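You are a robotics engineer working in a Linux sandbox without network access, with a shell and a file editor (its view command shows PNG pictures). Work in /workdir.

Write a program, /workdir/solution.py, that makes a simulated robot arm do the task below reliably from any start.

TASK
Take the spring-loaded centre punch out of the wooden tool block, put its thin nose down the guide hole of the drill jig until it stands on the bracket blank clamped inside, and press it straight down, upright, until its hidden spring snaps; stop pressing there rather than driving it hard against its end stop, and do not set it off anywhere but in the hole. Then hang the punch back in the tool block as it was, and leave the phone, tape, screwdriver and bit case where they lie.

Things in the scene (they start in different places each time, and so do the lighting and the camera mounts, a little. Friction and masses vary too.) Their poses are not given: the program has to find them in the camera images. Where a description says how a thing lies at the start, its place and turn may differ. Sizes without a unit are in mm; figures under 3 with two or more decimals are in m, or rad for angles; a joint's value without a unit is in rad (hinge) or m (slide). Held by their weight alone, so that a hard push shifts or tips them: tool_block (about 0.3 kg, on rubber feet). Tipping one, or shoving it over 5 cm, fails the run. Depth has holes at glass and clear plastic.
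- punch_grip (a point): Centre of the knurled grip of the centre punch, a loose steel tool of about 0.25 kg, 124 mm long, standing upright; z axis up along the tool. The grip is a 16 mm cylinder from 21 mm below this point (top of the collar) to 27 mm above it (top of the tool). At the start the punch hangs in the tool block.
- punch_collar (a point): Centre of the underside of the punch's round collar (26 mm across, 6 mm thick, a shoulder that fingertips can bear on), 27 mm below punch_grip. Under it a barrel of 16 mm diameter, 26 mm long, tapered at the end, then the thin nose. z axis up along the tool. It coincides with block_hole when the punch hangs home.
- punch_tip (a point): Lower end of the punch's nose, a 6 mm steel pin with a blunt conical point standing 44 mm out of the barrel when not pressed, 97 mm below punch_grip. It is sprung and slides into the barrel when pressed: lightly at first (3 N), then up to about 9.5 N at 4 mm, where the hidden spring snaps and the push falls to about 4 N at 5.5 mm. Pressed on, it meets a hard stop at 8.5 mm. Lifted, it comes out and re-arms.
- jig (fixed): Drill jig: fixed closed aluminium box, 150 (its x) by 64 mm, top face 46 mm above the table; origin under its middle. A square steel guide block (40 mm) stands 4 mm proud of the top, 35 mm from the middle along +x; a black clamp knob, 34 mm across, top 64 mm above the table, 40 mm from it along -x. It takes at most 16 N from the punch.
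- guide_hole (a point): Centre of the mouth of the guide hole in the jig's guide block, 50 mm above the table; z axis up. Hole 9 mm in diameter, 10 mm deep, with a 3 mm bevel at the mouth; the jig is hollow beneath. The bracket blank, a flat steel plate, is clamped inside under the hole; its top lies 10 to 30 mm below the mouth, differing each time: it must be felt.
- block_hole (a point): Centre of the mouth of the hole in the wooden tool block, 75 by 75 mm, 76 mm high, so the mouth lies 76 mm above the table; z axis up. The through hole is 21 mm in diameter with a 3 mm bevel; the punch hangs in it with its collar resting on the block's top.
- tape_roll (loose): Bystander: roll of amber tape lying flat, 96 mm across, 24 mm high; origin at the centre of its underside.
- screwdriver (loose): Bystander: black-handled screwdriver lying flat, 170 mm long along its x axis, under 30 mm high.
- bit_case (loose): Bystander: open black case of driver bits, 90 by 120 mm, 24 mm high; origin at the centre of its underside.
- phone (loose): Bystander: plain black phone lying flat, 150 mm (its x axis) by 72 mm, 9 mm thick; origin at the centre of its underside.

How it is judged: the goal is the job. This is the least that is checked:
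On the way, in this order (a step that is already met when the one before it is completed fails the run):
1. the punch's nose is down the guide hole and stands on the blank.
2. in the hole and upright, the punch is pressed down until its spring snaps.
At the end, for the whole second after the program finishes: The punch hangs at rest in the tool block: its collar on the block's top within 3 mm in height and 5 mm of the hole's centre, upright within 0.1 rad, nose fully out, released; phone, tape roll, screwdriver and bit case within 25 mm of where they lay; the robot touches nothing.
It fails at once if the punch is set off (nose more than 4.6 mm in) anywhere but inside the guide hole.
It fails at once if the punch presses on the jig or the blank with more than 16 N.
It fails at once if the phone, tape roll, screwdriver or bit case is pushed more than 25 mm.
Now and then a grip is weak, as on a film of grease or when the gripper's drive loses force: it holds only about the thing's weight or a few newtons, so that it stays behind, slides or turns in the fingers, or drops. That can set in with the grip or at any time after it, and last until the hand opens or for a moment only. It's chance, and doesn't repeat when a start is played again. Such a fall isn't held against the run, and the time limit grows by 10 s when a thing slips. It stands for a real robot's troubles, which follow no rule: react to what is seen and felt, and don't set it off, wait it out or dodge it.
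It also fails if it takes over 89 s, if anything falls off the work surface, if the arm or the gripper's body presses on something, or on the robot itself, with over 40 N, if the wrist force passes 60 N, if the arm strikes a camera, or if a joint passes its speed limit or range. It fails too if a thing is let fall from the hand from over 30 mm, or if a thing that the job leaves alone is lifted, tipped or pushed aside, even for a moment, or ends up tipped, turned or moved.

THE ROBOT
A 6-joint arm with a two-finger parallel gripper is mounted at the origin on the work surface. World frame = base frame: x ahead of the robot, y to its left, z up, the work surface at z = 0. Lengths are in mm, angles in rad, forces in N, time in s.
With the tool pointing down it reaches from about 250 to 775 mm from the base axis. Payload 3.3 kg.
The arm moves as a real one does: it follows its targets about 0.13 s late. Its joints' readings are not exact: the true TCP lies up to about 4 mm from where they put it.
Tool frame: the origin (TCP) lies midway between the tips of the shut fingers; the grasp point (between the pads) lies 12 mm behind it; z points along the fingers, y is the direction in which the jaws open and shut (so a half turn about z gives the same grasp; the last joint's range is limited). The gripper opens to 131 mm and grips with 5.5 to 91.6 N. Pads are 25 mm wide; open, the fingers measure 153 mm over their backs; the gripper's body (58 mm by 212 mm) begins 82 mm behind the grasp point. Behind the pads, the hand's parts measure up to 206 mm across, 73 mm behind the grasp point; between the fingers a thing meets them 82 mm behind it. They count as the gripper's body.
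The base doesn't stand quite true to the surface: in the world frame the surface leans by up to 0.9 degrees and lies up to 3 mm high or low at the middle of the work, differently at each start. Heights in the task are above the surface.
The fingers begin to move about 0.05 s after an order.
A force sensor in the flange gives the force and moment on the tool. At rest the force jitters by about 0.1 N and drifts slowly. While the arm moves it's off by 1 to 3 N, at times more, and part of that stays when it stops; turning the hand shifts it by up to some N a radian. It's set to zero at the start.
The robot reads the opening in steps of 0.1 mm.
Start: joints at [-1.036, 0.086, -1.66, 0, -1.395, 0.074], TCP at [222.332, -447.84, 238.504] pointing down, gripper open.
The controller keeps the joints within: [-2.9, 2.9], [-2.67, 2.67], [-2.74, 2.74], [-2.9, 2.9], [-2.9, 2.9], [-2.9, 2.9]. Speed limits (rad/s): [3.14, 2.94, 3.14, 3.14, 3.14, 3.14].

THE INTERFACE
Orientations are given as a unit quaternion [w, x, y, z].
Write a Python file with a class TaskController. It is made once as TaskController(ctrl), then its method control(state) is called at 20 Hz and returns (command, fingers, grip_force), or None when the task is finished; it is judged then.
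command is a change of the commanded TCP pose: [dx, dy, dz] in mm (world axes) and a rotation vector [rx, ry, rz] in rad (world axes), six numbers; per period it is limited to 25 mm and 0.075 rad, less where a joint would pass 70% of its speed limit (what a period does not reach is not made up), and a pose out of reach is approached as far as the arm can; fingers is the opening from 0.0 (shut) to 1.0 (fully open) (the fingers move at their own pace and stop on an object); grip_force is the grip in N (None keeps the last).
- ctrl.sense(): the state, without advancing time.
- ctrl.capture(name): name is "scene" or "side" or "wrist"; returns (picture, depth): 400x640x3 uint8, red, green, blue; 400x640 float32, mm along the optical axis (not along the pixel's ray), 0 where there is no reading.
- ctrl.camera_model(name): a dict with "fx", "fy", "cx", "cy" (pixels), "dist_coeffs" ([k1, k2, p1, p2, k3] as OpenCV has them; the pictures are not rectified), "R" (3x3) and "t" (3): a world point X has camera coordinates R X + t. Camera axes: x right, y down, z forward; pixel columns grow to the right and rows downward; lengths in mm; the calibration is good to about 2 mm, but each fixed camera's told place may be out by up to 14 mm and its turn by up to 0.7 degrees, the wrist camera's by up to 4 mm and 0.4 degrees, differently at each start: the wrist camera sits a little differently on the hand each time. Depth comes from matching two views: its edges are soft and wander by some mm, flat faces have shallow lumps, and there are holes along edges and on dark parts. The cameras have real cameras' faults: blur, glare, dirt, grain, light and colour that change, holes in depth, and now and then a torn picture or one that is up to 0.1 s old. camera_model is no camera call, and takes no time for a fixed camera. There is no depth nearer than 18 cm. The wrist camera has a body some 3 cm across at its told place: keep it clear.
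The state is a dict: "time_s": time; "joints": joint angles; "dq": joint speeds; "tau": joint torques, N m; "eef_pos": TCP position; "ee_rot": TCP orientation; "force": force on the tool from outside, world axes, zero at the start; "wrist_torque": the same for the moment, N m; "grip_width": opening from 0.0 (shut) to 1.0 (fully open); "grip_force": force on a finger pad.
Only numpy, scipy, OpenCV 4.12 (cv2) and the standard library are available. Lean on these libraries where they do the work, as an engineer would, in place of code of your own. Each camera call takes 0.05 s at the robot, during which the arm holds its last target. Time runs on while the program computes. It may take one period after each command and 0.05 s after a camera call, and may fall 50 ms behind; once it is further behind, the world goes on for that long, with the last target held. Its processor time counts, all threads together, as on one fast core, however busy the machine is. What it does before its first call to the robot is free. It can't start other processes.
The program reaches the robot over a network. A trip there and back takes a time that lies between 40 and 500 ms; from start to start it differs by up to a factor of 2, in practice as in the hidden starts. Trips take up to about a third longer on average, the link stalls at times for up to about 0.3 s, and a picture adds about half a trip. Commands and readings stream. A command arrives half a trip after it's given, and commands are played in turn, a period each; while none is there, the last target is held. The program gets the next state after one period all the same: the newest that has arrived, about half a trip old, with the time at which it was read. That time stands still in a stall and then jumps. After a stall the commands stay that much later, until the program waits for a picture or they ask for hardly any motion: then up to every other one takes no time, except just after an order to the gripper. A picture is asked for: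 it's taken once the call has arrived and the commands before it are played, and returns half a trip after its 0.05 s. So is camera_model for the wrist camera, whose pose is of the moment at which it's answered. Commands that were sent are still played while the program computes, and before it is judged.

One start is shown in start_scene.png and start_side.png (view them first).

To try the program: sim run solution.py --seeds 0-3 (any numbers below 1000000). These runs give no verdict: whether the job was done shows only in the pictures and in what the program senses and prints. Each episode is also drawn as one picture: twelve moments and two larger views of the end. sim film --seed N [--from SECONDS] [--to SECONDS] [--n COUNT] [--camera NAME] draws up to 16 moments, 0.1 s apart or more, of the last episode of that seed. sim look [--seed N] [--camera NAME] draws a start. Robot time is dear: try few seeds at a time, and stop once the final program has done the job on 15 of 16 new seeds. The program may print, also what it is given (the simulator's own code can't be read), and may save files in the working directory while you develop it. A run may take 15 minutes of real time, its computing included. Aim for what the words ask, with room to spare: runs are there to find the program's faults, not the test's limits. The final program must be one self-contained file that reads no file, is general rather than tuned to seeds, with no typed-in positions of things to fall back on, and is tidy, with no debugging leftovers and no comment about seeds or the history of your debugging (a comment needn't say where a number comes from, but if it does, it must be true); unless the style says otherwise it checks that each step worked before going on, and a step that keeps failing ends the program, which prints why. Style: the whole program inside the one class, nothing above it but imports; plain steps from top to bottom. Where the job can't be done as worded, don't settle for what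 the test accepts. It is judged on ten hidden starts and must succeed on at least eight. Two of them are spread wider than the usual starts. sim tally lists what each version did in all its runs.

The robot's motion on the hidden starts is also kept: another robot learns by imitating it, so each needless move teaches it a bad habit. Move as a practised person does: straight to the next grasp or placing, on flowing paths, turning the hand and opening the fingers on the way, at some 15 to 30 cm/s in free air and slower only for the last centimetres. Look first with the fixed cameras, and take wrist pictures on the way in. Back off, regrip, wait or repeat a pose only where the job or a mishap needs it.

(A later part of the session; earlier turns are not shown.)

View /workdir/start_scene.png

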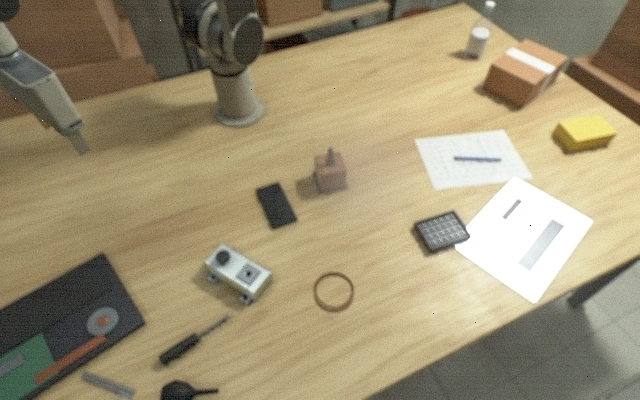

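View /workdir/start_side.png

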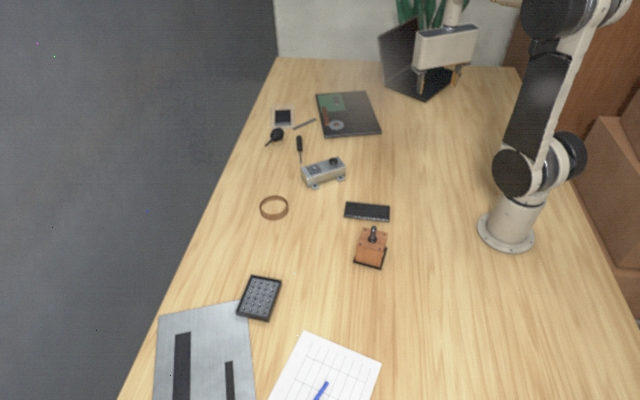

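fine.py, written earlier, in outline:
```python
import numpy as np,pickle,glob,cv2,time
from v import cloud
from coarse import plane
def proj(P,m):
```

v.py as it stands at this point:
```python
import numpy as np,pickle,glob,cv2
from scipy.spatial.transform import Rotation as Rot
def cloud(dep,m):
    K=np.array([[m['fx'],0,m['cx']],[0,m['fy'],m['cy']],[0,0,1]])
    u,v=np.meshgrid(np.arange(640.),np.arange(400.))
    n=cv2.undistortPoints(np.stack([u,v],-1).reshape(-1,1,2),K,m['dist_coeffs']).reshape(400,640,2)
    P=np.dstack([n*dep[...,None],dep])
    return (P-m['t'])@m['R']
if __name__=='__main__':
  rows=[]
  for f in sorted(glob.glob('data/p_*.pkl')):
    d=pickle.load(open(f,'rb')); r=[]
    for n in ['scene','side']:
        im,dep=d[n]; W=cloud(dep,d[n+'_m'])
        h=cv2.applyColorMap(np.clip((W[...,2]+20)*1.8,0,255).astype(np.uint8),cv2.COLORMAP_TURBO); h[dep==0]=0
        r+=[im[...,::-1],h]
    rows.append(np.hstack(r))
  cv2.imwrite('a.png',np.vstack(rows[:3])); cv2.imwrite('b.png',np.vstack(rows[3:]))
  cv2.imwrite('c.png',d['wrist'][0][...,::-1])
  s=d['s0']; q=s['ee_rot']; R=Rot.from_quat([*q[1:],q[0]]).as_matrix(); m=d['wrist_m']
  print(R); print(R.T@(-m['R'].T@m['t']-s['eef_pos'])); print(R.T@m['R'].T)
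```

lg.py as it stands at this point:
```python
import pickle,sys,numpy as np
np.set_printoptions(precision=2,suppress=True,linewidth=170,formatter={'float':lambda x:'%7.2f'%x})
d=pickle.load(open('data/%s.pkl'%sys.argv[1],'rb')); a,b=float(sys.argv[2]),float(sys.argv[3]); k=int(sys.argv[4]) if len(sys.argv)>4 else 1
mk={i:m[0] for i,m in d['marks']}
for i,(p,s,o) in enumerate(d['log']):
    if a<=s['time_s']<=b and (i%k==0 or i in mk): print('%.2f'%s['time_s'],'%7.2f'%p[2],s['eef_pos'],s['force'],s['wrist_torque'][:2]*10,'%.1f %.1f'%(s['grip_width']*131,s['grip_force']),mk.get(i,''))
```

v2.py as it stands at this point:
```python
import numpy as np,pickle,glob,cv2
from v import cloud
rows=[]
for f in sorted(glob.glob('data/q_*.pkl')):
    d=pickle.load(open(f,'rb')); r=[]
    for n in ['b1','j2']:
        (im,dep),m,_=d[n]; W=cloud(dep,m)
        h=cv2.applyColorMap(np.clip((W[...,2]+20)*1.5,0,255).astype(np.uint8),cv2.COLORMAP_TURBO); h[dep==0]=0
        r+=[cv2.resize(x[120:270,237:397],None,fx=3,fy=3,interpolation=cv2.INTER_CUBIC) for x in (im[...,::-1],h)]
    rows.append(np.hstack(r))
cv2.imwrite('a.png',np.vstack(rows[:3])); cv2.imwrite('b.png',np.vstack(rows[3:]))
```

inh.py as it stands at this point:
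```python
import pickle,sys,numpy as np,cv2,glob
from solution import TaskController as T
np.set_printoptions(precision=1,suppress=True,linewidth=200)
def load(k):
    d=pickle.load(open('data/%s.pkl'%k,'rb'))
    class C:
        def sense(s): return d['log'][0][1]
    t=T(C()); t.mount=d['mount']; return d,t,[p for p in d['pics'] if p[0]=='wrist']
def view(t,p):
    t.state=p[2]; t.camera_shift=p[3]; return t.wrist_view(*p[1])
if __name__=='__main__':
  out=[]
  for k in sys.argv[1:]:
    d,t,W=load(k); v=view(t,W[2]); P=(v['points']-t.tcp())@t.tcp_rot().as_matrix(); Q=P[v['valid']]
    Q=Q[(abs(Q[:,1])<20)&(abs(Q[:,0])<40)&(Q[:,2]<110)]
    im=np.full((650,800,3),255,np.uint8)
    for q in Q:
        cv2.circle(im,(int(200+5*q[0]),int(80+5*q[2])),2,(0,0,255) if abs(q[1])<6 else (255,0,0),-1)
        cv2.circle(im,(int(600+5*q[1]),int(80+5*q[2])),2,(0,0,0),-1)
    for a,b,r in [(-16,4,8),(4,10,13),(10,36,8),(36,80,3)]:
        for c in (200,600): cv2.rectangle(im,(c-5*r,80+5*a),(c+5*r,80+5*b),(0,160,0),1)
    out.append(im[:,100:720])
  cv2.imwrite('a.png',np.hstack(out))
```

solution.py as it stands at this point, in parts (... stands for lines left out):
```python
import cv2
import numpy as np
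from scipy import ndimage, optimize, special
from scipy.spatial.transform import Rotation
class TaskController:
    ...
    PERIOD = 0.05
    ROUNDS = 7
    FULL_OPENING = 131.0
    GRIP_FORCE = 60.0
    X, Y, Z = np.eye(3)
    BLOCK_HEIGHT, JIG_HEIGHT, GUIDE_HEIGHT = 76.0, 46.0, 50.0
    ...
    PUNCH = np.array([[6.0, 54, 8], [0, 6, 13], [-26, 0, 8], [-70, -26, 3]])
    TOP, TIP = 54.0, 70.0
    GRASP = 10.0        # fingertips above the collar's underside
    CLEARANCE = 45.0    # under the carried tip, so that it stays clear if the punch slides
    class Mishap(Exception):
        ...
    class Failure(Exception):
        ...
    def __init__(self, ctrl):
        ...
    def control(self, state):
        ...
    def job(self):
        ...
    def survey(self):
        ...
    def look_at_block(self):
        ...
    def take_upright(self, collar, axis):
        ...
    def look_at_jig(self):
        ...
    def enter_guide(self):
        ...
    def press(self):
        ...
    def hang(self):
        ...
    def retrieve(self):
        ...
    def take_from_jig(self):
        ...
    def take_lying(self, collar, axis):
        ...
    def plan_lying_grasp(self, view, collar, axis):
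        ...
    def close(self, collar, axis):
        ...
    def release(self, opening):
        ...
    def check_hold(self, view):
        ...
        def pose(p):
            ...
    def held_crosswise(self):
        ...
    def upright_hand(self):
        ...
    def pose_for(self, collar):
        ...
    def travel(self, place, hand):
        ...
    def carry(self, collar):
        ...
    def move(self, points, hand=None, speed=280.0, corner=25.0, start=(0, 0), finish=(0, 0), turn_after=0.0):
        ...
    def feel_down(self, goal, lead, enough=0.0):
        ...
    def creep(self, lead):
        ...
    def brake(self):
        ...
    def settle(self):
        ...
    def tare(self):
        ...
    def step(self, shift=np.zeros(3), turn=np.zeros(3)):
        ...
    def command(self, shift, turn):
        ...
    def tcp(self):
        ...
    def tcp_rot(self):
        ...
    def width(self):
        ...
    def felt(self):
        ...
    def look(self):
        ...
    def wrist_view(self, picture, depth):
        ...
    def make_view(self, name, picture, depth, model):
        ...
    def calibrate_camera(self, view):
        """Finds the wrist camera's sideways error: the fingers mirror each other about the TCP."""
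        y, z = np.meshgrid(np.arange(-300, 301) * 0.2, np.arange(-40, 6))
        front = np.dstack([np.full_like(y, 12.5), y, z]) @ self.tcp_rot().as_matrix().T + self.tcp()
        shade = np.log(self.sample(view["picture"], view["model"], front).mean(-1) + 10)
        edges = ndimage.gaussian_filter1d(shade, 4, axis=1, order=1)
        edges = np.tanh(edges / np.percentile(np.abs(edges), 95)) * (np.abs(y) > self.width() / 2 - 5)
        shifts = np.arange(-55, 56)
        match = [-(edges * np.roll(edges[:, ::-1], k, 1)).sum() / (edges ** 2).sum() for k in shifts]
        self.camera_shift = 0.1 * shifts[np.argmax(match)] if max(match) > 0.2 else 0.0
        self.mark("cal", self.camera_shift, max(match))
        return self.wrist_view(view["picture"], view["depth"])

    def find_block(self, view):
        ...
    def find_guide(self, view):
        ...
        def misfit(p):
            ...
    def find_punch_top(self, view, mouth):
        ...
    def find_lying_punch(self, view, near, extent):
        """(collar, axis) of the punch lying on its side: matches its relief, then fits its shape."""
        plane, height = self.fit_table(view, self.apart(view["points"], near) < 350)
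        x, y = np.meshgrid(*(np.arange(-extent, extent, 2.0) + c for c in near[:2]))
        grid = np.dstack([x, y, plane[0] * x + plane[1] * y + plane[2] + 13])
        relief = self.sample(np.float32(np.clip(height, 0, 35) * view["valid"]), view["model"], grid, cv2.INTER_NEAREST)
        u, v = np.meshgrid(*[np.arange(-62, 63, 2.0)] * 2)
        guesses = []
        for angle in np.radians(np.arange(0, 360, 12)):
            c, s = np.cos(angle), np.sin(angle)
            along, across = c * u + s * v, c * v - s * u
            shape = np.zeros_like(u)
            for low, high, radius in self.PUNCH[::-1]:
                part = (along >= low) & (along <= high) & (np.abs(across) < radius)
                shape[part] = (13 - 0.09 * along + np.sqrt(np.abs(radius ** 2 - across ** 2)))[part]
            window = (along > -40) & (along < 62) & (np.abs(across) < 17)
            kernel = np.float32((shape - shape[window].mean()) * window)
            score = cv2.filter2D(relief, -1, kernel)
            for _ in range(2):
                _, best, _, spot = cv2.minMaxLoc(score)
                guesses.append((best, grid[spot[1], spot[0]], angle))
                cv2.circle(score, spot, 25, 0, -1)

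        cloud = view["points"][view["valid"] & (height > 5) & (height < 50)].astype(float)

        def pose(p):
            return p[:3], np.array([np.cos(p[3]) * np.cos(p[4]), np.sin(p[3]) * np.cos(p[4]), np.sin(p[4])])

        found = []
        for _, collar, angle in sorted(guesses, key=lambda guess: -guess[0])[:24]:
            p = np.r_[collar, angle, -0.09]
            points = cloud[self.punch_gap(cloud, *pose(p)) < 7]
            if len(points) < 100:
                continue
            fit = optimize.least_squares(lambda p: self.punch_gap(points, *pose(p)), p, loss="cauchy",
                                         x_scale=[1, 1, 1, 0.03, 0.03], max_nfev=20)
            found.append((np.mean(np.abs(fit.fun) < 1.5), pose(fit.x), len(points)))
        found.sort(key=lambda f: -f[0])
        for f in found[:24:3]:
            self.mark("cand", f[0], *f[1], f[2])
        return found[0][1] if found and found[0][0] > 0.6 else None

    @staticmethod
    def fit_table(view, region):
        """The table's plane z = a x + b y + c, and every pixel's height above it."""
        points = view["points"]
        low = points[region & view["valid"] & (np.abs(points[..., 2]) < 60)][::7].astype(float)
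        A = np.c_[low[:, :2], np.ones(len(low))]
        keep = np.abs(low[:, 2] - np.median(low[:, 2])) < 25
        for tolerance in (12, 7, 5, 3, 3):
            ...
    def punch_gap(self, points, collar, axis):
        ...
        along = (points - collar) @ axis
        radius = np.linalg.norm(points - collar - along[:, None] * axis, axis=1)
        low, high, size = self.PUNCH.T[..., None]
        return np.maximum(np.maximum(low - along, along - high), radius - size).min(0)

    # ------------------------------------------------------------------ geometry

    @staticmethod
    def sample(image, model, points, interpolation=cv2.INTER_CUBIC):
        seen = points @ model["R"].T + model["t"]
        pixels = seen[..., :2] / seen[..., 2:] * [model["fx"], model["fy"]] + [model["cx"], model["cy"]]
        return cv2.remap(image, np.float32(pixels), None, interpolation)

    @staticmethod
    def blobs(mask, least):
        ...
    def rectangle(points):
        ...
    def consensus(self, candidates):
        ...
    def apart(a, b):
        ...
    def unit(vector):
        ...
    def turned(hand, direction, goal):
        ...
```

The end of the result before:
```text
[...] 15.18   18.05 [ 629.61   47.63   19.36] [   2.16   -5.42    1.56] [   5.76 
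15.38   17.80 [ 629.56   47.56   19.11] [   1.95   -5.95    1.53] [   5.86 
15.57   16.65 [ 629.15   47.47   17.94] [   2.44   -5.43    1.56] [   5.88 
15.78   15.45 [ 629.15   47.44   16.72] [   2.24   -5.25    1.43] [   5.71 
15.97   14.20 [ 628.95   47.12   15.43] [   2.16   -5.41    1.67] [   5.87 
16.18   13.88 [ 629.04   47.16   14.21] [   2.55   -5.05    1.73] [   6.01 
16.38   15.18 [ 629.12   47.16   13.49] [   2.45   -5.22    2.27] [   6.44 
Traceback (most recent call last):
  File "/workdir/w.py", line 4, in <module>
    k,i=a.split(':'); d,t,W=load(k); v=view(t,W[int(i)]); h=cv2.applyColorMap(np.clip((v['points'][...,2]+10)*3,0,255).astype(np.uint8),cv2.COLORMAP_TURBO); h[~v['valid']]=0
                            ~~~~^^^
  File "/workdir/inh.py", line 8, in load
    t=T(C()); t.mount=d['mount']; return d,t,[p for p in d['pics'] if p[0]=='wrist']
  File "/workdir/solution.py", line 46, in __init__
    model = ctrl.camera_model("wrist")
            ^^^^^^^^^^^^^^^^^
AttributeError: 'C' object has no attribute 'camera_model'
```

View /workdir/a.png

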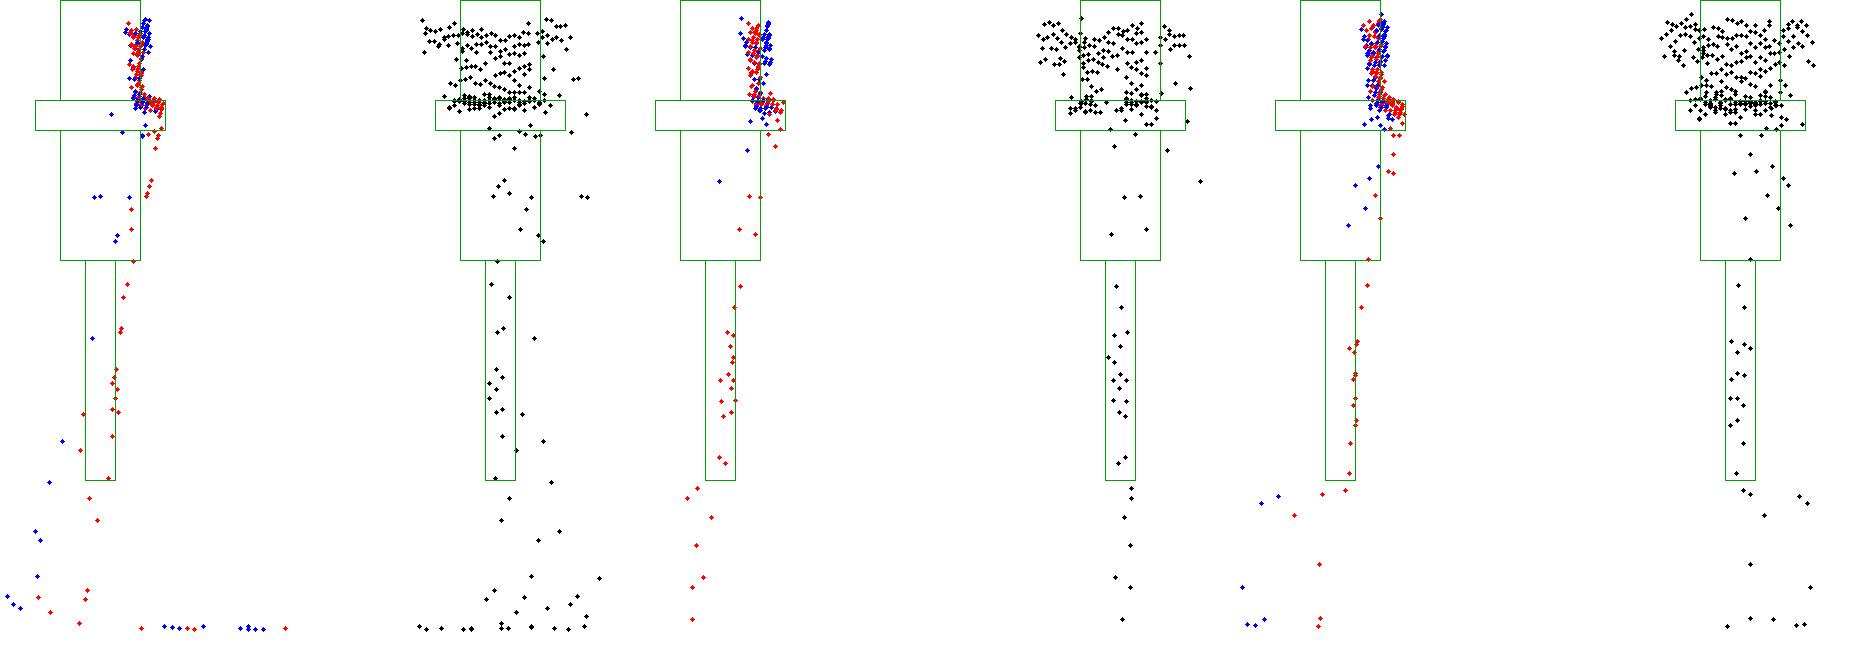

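```bash
cd /workdir; sed -i "s/        def sense(s): return d\['log'\]\[0\]\[1\]/&\n        def camera_model(s,n): return d['models'][n]/" inh.py
cat > cal2.py <<'E'
from inh import *
from scipy import ndimage
from fine import proj
from v import Rot
np.set_printoptions(precision=2)
items=[]
for f in sorted(glob.glob('data/q_*.pkl')):
    d=pickle.load(open(f,'rb'))
    for n in ['b1','b2','j1','j2']: (im,dep),m,s=d[n]; items.append((f[5:-4]+n,im,m,s))
for f in sorted(glob.glob('data/[rsd]_*.pkl')):
    d,t,W=load(f[5:-4])
    for i in (0,1,len(W)-1):
        t.state=W[i][2]; t.camera_shift=0; v=t.wrist_view(*W[i][1]); items.append((f[5:-4]+'_%d'%i,v['picture'],v['model'],W[i][2]))
rows=[];last=None
for k,im,m,s in items:
    q=s['ee_rot']; R=Rot.from_quat([*q[1:],q[0]]).as_matrix(); w=s['grip_width']*131/2
    y,z=np.meshgrid(np.arange(-300,301)*.2,np.arange(-46,6))
    o=cv2.remap(im,proj(np.dstack([0*y+12.5,y,z])@R.T+s['eef_pos'],m),None,cv2.INTER_CUBIC)
    sh=np.arange(-55,56); out=[]
    e=ndimage.gaussian_filter1d(np.log(o.mean(-1)+10),4,axis=1,order=1); g=np.tanh(e/np.percentile(abs(e),95))*(abs(y)>w-5)
    sc=[-(g*np.roll(g[:,::-1],j,1)).sum()/(g*g).sum() for j in sh]; out+=[sh[np.argmax(sc)]*.1,max(sc)]
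    e=np.linalg.norm(ndimage.gaussian_filter1d(np.log(o+10.),4,axis=1,order=1),axis=-1)
    e=np.sqrt(e); e=e-ndimage.gaussian_filter1d(e,15,axis=1); g=e*(abs(y)>w-5)*(abs(y)<w+25)
    sc=[(g*np.roll(g[:,::-1],j,1)).sum()/(g*g).sum() for j in sh]; out+=[sh[np.argmax(sc)]*.1,max(sc)]
    print(k,np.array(out),end='\n' if k.endswith('j2') or (k[0]!='q' and not k.endswith(('_0','_1'))) else ' | ')
    if k.endswith(('_0','b1')): rows.append(np.hstack([cv2.resize(o[...,::-1],(600,120)),cv2.resize(cv2.cvtColor(np.clip(128+g*1500,0,255).astype(np.uint8),8),(600,120))]))
cv2.imwrite('a.png',np.vstack(rows))
for f in sorted(glob.glob('data/[rsd]_*.pkl')):
    d,t,W=load(f[5:-4])
    for p in W:
        if abs(p[2]['grip_width']*131-15)<1 and p[2]['eef_pos'][2]>150:
            v=view(t,p); Q=t.tcp_rot().inv().apply(v['points'][v['valid']]-t.tcp()); Q=Q[(abs(Q[:,1])<6)&(abs(Q[:,0]-2)<4)&(Q[:,2]>45)&(Q[:,2]<78)]
            if len(Q): print(f,len(Q),Q.mean(0))
E
python3 cal2.py
```

View /workdir/a.png

```text
q_264349b1 [0.8  0.62 0.7  0.61] | q_264349b2 [0.9  0.62 0.8  0.59] | q_264349j1 [5.5  0.06 1.   0.44] | q_264349j2 [0.7  0.14 0.8  0.47]
q_267875b1 [-1.4   0.65 -1.6   0.53] | q_267875b2 [-1.5   0.71 -1.6   0.56] | q_267875j1 [-1.4   0.74 -1.5   0.67] | q_267875j2 [-1.3   0.62 -1.4   0.58]
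q_308683b1 [-1.3   0.71 -1.4   0.58] | q_308683b2 [-1.3   0.76 -1.4   0.65] | q_308683j1 [-1.4   0.43 -1.5   0.48] | q_308683j2 [-1.3   0.39 -1.4   0.42]
q_313414b1 [0.4  0.79 0.6  0.66] | q_313414b2 [0.4  0.75 0.6  0.62] | q_313414j1 [0.6  0.53 0.6  0.62] | q_313414j2 [0.6  0.45 0.7  0.57]
q_317632b1 [1.2  0.64 1.1  0.57] | q_317632b2 [1.2  0.72 1.1  0.6 ] | q_317632j1 [1.1  0.72 1.1  0.72] | q_317632j2 [1.1  0.67 1.1  0.7 ]
q_334747b1 [-2.5   0.46 -3.    0.48] | q_334747b2 [-2.5   0.51 -3.    0.45] | q_334747j1 [-2.6   0.4  -2.6   0.38] | q_334747j2 [-2.7   0.34 -2.8   0.43]
d_291444_0 [0.4  0.48 0.2  0.38] | d_291444_1 [0.1  0.54 0.2  0.49] | d_291444_6 [0.   0.55 0.2  0.61]
d_302885_0 [-1.    0.76 -1.2   0.58] | d_302885_1 [-1.6   0.36 -1.7   0.38] | d_302885_10 [-1.    0.77 -1.1   0.57]
d_321510_0 [ 2.6   0.13 -1.1   0.25] | d_321510_1 [-1.    0.5  -1.    0.45] | d_321510_16 [-1.1   0.43 -1.1   0.46]
r_287497_0 [0.3  0.58 0.3  0.6 ] | r_287497_1 [0.3  0.41 0.5  0.23] | r_287497_4 [0.3  0.55 0.3  0.5 ]
r_295374_0 [0.5  0.84 0.6  0.74] | r_295374_1 [0.7  0.59 0.6  0.43] | r_295374_4 [0.5  0.69 0.7  0.54]
r_321385_0 [-2.8   0.44 -3.    0.44] | r_321385_1 [-3.2   0.37 -2.9   0.37] | r_321385_4 [-2.4   0.3  -2.8   0.29]
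s_271998_0 [-0.9   0.58 -0.9   0.54] | s_271998_1 [-1.    0.43 -1.1   0.54] | s_271998_3 [-1.    0.59 -0.9   0.53]
s_289546_0 [1.6  0.75 1.6  0.62] | s_289546_1 [1.5  0.53 1.5  0.6 ] | s_289546_3 [1.6  0.75 1.5  0.65]
s_313171_0 [0.6  0.69 0.3  0.61] | s_313171_1 [0.3  0.56 0.4  0.79] | s_313171_3 [0.5  0.69 0.4  0.62]
s_326888_0 [-4.2   0.5  -4.2   0.44] | s_326888_1 [-4.3   0.45 -4.3   0.44] | s_326888_3 [-4.2   0.47 -4.2   0.41]
data/d_291444.pkl 14 [ 1.37 -1.1  62.9 ]
data/d_291444.pkl 14 [ 1.39 -0.82 62.46]
data/d_302885.pkl 13 [ 3.92 -0.3  62.04]
data/d_302885.pkl 15 [ 3.63  0.35 63.28]
data/r_287497.pkl 14 [ 3.03 -0.21 59.97]
data/r_295374.pkl 10 [ 3.26 -0.46 60.77]
data/r_321385.pkl 16 [ 1.78 -0.06 60.49]
data/s_271998.pkl 10 [ 2.08 -0.06 59.29]
data/s_271998.pkl 12 [ 1.96  0.08 59.88]
data/s_289546.pkl 19 [ 2.02  0.39 58.08]
data/s_289546.pkl 12 [ 1.47  0.14 63.29]
data/s_313171.pkl 12 [ 1.37 -0.13 56.8 ]
data/s_313171.pkl 8 [ 1.6  -0.64 59.5 ]
data/s_326888.pkl 15 [ 3.65  0.17 59.81]
data/s_326888.pkl 17 [ 3.48  0.44 61.06]
```

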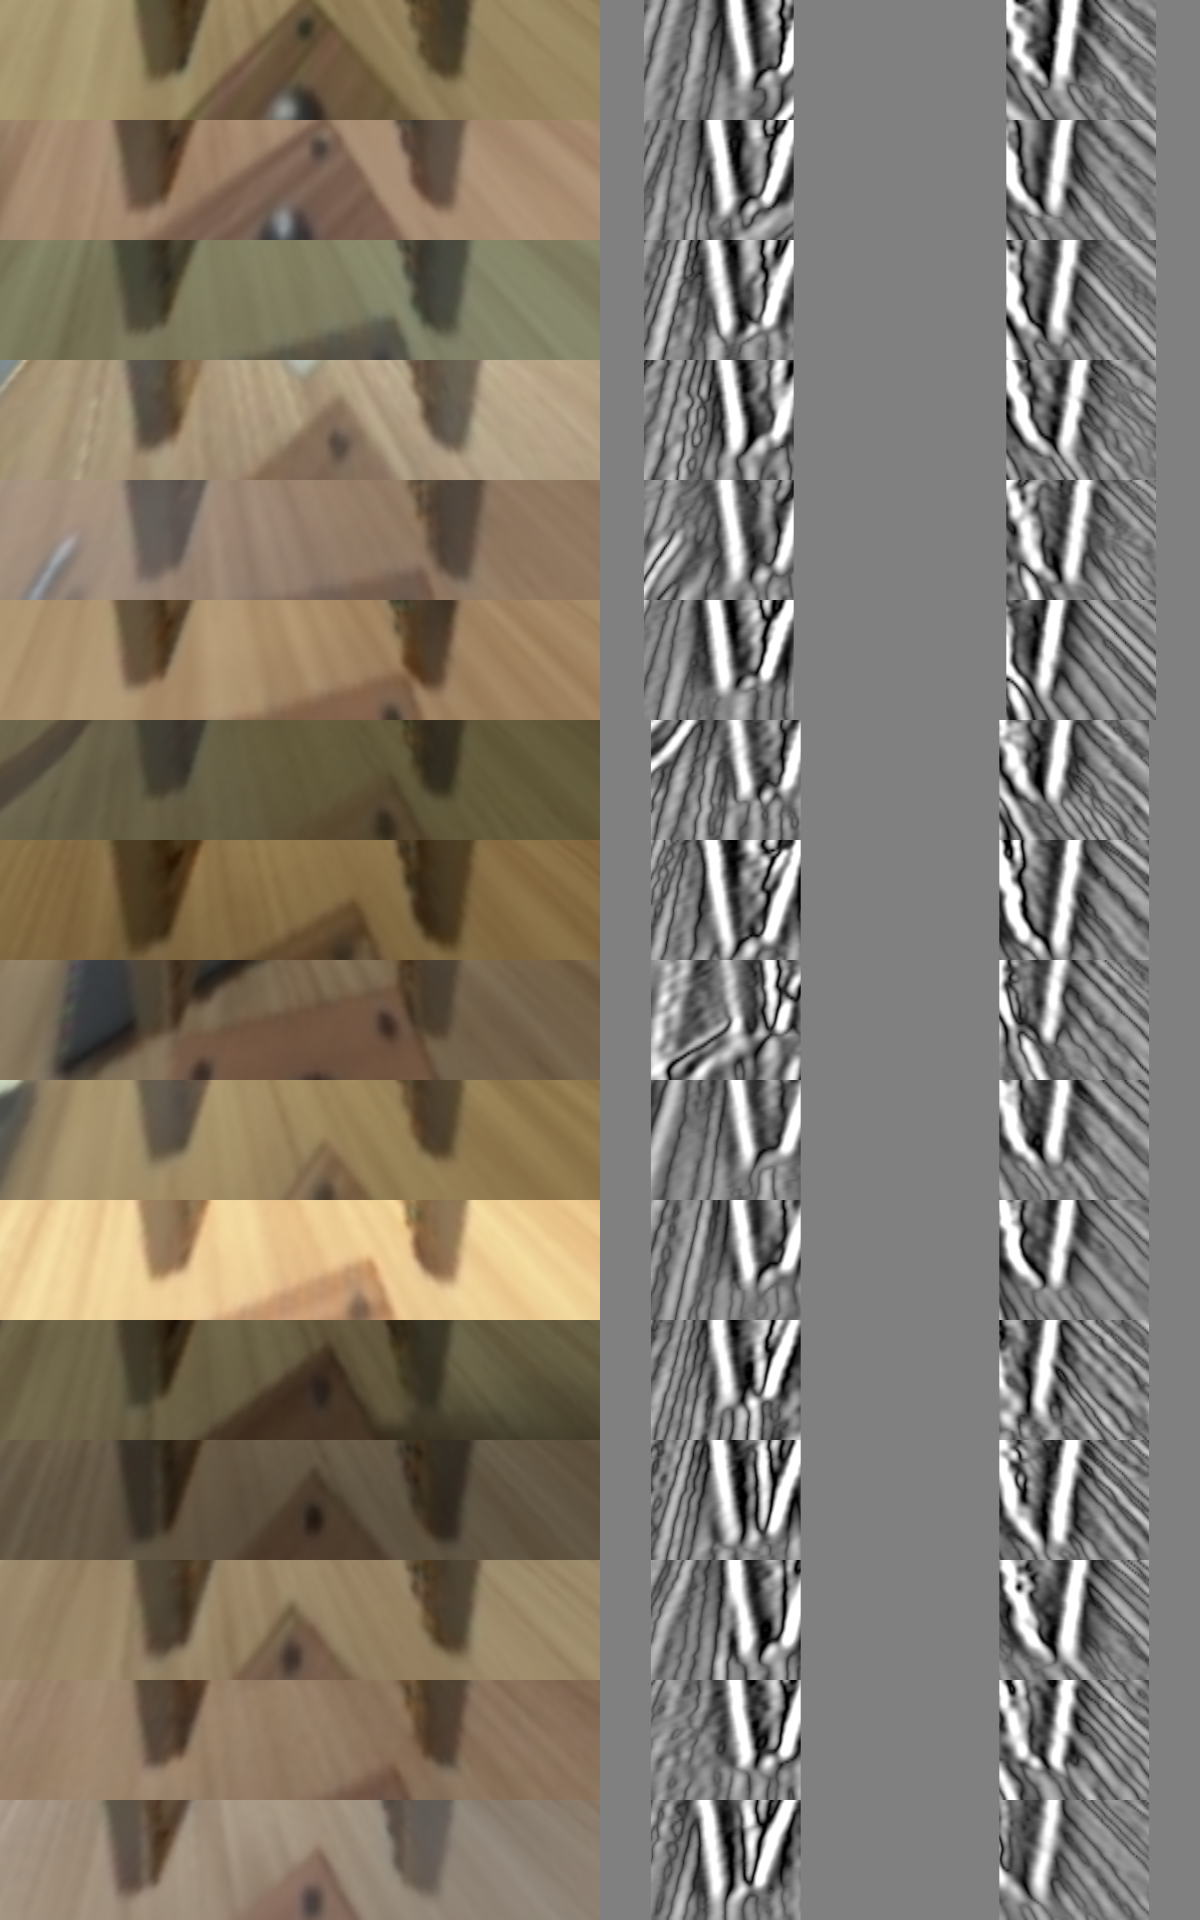

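```bash
cd /workdir; python3 - <<'E'
s=open('solution.py').read()
a=s.index('        y, z = np.meshgrid(np.arange(-300, 301)'); b=s.index('        self.mark("cal"')
s=s[:a]+'''        y, z = np.meshgrid(np.arange(-300, 301) * 0.2, np.arange(-46, 6))
        front = np.dstack([np.full_like(y, 12.5), y, z]) @ self.tcp_rot().as_matrix().T + self.tcp()
        shade = np.log(self.sample(view["picture"], view["model"], front) + 10.0)
        edges = np.sqrt(np.linalg.norm(ndimage.gaussian_filter1d(shade, 4, axis=1, order=1), axis=-1))
        edges -= ndimage.gaussian_filter1d(edges, 15, axis=1)
        edges *= np.abs(np.abs(y) - self.width() / 2 - 10) < 15
        shifts = np.arange(-60, 61)
        match = [(edges * np.roll(edges[:, ::-1], k, 1)).sum() / (edges ** 2).sum() for k in shifts]
        self.camera_shift = 0.1 * shifts[np.argmax(match)] if max(match) > 0.15 else 0.0
'''+s[b:]
a=s.index('        cloud = view["points"][view["valid"] & (height > 5)'); b=s.index('    @staticmethod\n    def fit_table')
s=s[:a]+'''        raised = view["valid"] & (height > 5) & (height < 50)
        cloud, area = view["points"][raised].astype(float), (view["depth"][raised] / view["model"]["fx"]) ** 2

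        def pose(p):
            return p[:3], np.array([np.cos(p[3]) * np.cos(p[4]), np.sin(p[3]) * np.cos(p[4]), np.sin(p[4])])

        # The winner has the most surface that fits the punch, less the surface that does not.
        best, found = 300.0, None
        for _, collar, angle in sorted(guesses, key=lambda guess: -guess[0])[:30]:
            p = np.r_[collar, angle, -0.09]
            close = np.flatnonzero(self.apart(cloud, collar) < 80)
            close = close[self.punch_gap(cloud[close], *pose(p)) < 7]
            if area[close].sum() < 700:
                continue
            fit = optimize.least_squares(lambda p: self.punch_gap(cloud[close], *pose(p)), p, loss="cauchy",
                                         x_scale=[1, 1, 1, 0.03, 0.03], max_nfev=20)
            merit = area[close] @ np.sign(1.5 - np.abs(fit.fun))
            if merit > 150: self.mark("cand", merit, *pose(fit.x))
            if merit > best and abs(fit.x[4]) < 0.5:
                best, found = merit, pose(fit.x)
        return found

'''+s[b:]
open('solution.py','w').write(s)
E
cat > off2.py <<'E'
from inh import *
from scipy import ndimage as ni
import time
np.set_printoptions(precision=2)
T.mark=lambda s,*a: print('    ',*[np.round(x,2) if not isinstance(x,str) else x for x in a])
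for k in ['d_321510','d_302885','d_291444','s_271998','s_313171']:
    d,t,W=load(k)
    for i,p in enumerate(W[:6]):
        if p[2]['grip_width']*131<30: continue
        v=view(t,p); t0=time.time(); r=t.find_lying_punch(v,t.tcp(),330); print(k,i,t.tcp(),r and r[0],round(time.time()-t0,2))
from fine import ortho
o=[]
for f in sorted(glob.glob('data/[rsd]_*.pkl')):
    d,t,W=load(f[5:-4]); G=[m[1] for _,m in d['marks'] if m[0] in('guide','hole')]
    if not G: continue
    t.hole=np.r_[G[0][:2],50]
    for p in W:
        if abs(p[2]['grip_width']*131-15)<1 and t.apart(p[2]['eef_pos'],t.hole)<30:
            v=view(t,p); h=t.find_guide(v); print(f,h)
            if h is not None:
                im=ortho(v['picture'],v['model'],h,30,.2); im=np.clip(im*(130/im.mean()),0,255).astype(np.uint8); cv2.circle(im,(150,150),22,(255,0,0)); o.append(im[...,::-1])
o+=[o[0]*0]*(-len(o)%5); cv2.imwrite('a.png',np.vstack([np.hstack(o[i:i+5]) for i in range(0,len(o),5)]))
E
python3 off2.py; python3 lg.py d_302885 30.3 33.3 2
```

View /workdir/a.png

```text
d_321510 0 [458.57 -70.2  161.66] None 0.2
     cand 764.79 [559.83  86.86  17.59] [ 0.61  0.79 -0.08]
d_321510 1 [530.71 115.25 225.07] [559.83  86.86  17.59] 0.22
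     cand 931.91 [558.78  86.29  17.68] [ 0.6   0.79 -0.08]
     cand 153.61 [562.41  91.6   17.89] [-0.66 -0.75  0.  ]
d_321510 2 [597.64 205.69 224.93] [558.78  86.29  17.68] 0.2
     cand 955.09 [560.58  87.51  18.25] [ 0.59  0.8  -0.1 ]
d_321510 3 [543.17 118.75 132.57] [560.58  87.51  18.25] 0.2
     cand 916.46 [560.51  87.61  18.27] [ 0.6   0.79 -0.1 ]
     cand 156.34 [563.35  91.99  18.31] [-0.67 -0.74  0.03]
d_321510 4 [588.65 157.2  136.3 ] [560.51  87.61  18.27] 0.22
     cand 954.22 [560.31  87.22  18.06] [ 0.6  0.8 -0.1]
d_321510 5 [544.93 119.17 132.29] [560.31  87.22  18.06] 0.21
d_302885 0 [524.7  232.79 161.96] None 0.19
     cand 817.17 [552.02  14.87  16.51] [ 0.09 -0.99  0.09]
     cand 419.26 [554.42 -11.15  19.18] [-0.09  0.99 -0.09]
d_302885 1 [528.    66.98 224.73] [552.02  14.87  16.51] 0.21
     cand 846.75 [552.42  14.07  16.86] [ 0.09 -0.99  0.1 ]
     cand 362.82 [554.95 -12.87  19.64] [-0.08  0.99 -0.09]
     cand 201.35 [ 579.71 -187.15   17.28] [-0.98  0.17  0.01]
d_302885 2 [536.9   46.91 132.34] [552.42  14.07  16.86] 0.23
d_291444 0 [ 606.53 -179.12  161.  ] None 0.2
     cand 1044.82 [615.35  26.51  18.69] [ 0.57  0.82 -0.08]
     cand 1000.14 [615.31  26.58  18.72] [ 0.58  0.81 -0.08]
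d_291444 1 [641.2   21.73 225.68] [615.35  26.51  18.69] 0.2
     cand 259.01 [618.14  31.45  19.48] [-0.55 -0.84  0.  ]
d_291444 2 [600.14  57.66 133.94] None 0.22
     cand 466.58 [ 726.57 -398.34   24.36] [-0.08 -1.    0.  ]
     cand 253.29 [ 725.68 -425.84   25.2 ] [ 0.07  1.   -0.04]
d_291444 3 [ 591.02 -198.82  167.95] [ 726.57 -398.34   24.36] 0.22
     cand 467.4 [ 710.48 -351.99   28.46] [ 0.52 -0.85  0.02]
     cand 426.3 [ 721.01 -371.94   29.52] [-0.47  0.88 -0.05]
     cand 481.93 [ 709.62 -352.99   28.56] [ 0.43 -0.9   0.01]
s_271998 0 [ 559.39 -232.63  162.02] [ 709.62 -352.99   28.56] 0.23
s_271998 3 [ 558.37 -237.3   169.46] None 0.2
s_313171 0 [ 530.54 -118.98  161.82] None 0.2
s_313171 3 [ 532.91 -128.28  163.18] None 0.19
     guide [710.09  87.85   1.06  49.88] 1034 0.84
data/d_291444.pkl [710.09  87.85  58.5 ]
data/d_302885.pkl None
data/d_302885.pkl None
data/d_302885.pkl None
     guide [ 562.46 -210.04    1.39   49.95] 985 0.87
data/d_302885.pkl [ 562.46 -210.04   52.22]
     guide [ 538.58 -208.31    2.67   49.65] 1100 0.87
data/r_287497.pkl [ 538.58 -208.31   48.58]
     guide [ 537.75 -208.16    1.07   49.81] 918 0.81
data/r_287497.pkl [ 537.75 -208.16   48.29]
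     guide [ 675.89 -133.44    1.     49.79] 1121 0.85
data/r_295374.pkl [ 675.89 -133.44   54.59]
     guide [ 675.86 -132.96    2.57   49.91] 906 0.88
data/r_295374.pkl [ 675.86 -132.96   54.28]
     guide [433.43 207.99   0.52  50.15] 1097 0.86
data/r_321385.pkl [433.43 207.99  52.71]
     guide [433.57 208.23   0.53  50.11] 974 0.91
data/r_321385.pkl [433.57 208.23  52.8 ]
     guide [463.31 168.24   1.15  49.89] 1012 0.86
data/s_271998.pkl [463.31 168.24  53.98]
     guide [473.7  129.7    1.27  49.76] 1044 0.92
data/s_289546.pkl [473.7 129.7  55.2]
     guide [665.02 267.44   1.98  49.87] 941 0.87
data/s_313171.pkl [665.02 267.44  51.01]
     guide [ 533.39 -243.99    1.01   49.78] 1037 0.86
data/s_326888.pkl [ 533.39 -243.99   48.52]
30.38  183.06 [ 556.18 -188.67  184.11] [   0.30    0.04   -2.18] [  -1.01    0.18] 15.0 60.0 
30.48  182.68 [ 556.35 -189.20  183.68] [   0.13    0.27   -2.12] [  -0.38    0.24] 15.0 60.0 guide
30.73  177.56 [ 556.65 -189.32  183.49] [   0.20    0.70   -2.13] [  -0.29    0.12] 15.0 60.0 
30.83  168.30 [ 557.04 -190.19  182.85] [   0.58    0.65   -2.00] [   0.17    0.26] 15.0 60.0 
30.94  158.74 [ 558.21 -193.52  179.05] [   0.14    0.74   -2.32] [   0.21    0.09] 15.0 60.0 
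31.03  148.51 [ 559.52 -198.78  171.83] [   0.84    0.47   -2.46] [  -0.21    0.24] 15.0 60.0 
31.13  142.83 [ 560.84 -205.41  161.81] [   0.48    0.57   -2.45] [  -0.59    0.31] 15.0 60.0 
31.23  138.89 [ 563.11 -210.89  152.69] [   0.34   -0.39   -3.11] [  -0.94    0.05] 15.0 60.0 
31.33  136.76 [ 564.44 -213.11  146.35] [  -0.10    0.27   -3.04] [  -0.61   -0.18] 15.0 60.0 
31.43  136.76 [ 563.78 -213.05  141.54] [   0.58    0.12   -2.76] [  -0.29    0.60] 15.0 60.0 
31.53  136.76 [ 563.14 -212.86  138.39] [  -0.16    0.23   -2.15] [  -0.24    0.39] 15.0 60.0 
31.63  136.21 [ 562.91 -212.78  137.13] [  -0.12   -0.10   -2.37] [  -0.18    0.39] 15.0 60.0 
31.73  135.11 [ 562.99 -212.82  136.96] [   0.28   -0.07   -2.21] [  -0.10    0.23] 15.0 60.0 
31.83  134.44 [ 563.00 -212.83  136.62] [   0.33    0.16   -1.92] [  -0.31    0.36] 15.0 60.0 
31.94  133.43 [ 562.84 -212.77  135.44] [  -0.04   -0.01   -2.03] [  -0.10    0.33] 15.0 60.0 
32.03  132.33 [ 562.65 -212.72  134.40] [  -0.06    0.40   -2.27] [  -0.18    0.35] 15.0 60.0 
32.13  131.27 [ 562.63 -212.72  133.46] [  -0.10   -0.26   -2.01] [  -0.39    0.23] 15.0 60.0 
32.24  130.72 [ 562.71 -212.75  132.49] [   0.09    0.50    0.50] [  -0.13    0.70] 15.0 60.0 blocked
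32.33  129.62 [ 562.63 -212.47  131.46] [   0.18    1.17   -1.92] [   2.90    1.57] 15.0 60.0 
32.44  128.52 [ 562.40 -212.31  130.26] [   0.04    1.79   -1.28] [   4.13    1.78] 15.0 60.0 
32.54  127.98 [ 562.46 -212.33  129.48] [  -0.40    2.30   -0.78] [   6.27    2.35] 15.0 60.0 blocked
32.58  127.98 [ 562.48 -212.34  129.09] [  -1.13    2.23   -0.50] [   6.44    2.51] 15.0 60.0 blocked
32.63  127.98 [ 562.51 -212.34  128.59] [  -0.70    2.64   -0.29] [   7.16    2.77] 15.0 60.0 blocked
32.68  127.98 [ 562.49 -212.33  128.09] [  -0.65    2.73   -0.55] [   8.11    2.81] 15.0 60.0 blocked
32.73  127.99 [ 562.39 -212.30  127.65] [  -0.38    3.08   -1.53] [   8.53    2.14] 15.0 60.0 blocked
32.78  127.99 [ 562.25 -212.26  127.33] [  -0.16    3.15   -1.48] [   8.55    1.85] 15.0 60.0 blocked
32.83  127.99 [ 562.17 -212.23  127.14] [  -0.11    2.98   -1.86] [   8.44    1.50] 15.0 60.0 blocked
32.88  128.00 [ 562.10 -212.19  126.98] [  -0.11    2.92   -1.72] [   8.52    1.25] 15.0 60.0 blocked
32.93  128.00 [ 562.02 -212.18  126.85] [   0.14    2.66   -1.59] [   8.12    1.12] 15.0 60.0 blocked
33.03  126.90 [ 562.03 -211.65  126.60] [  -0.19    1.09   -1.90] [   3.40    1.45] 15.0 60.0 
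33.13  125.80 [ 562.24 -211.06  126.38] [   0.04    0.42   -2.01] [   0.07    0.37] 15.0 60.0 
33.24  124.20 [ 562.51 -210.57  126.01] [   0.38    0.22   -2.45] [  -0.20    0.36] 15.0 60.0
```

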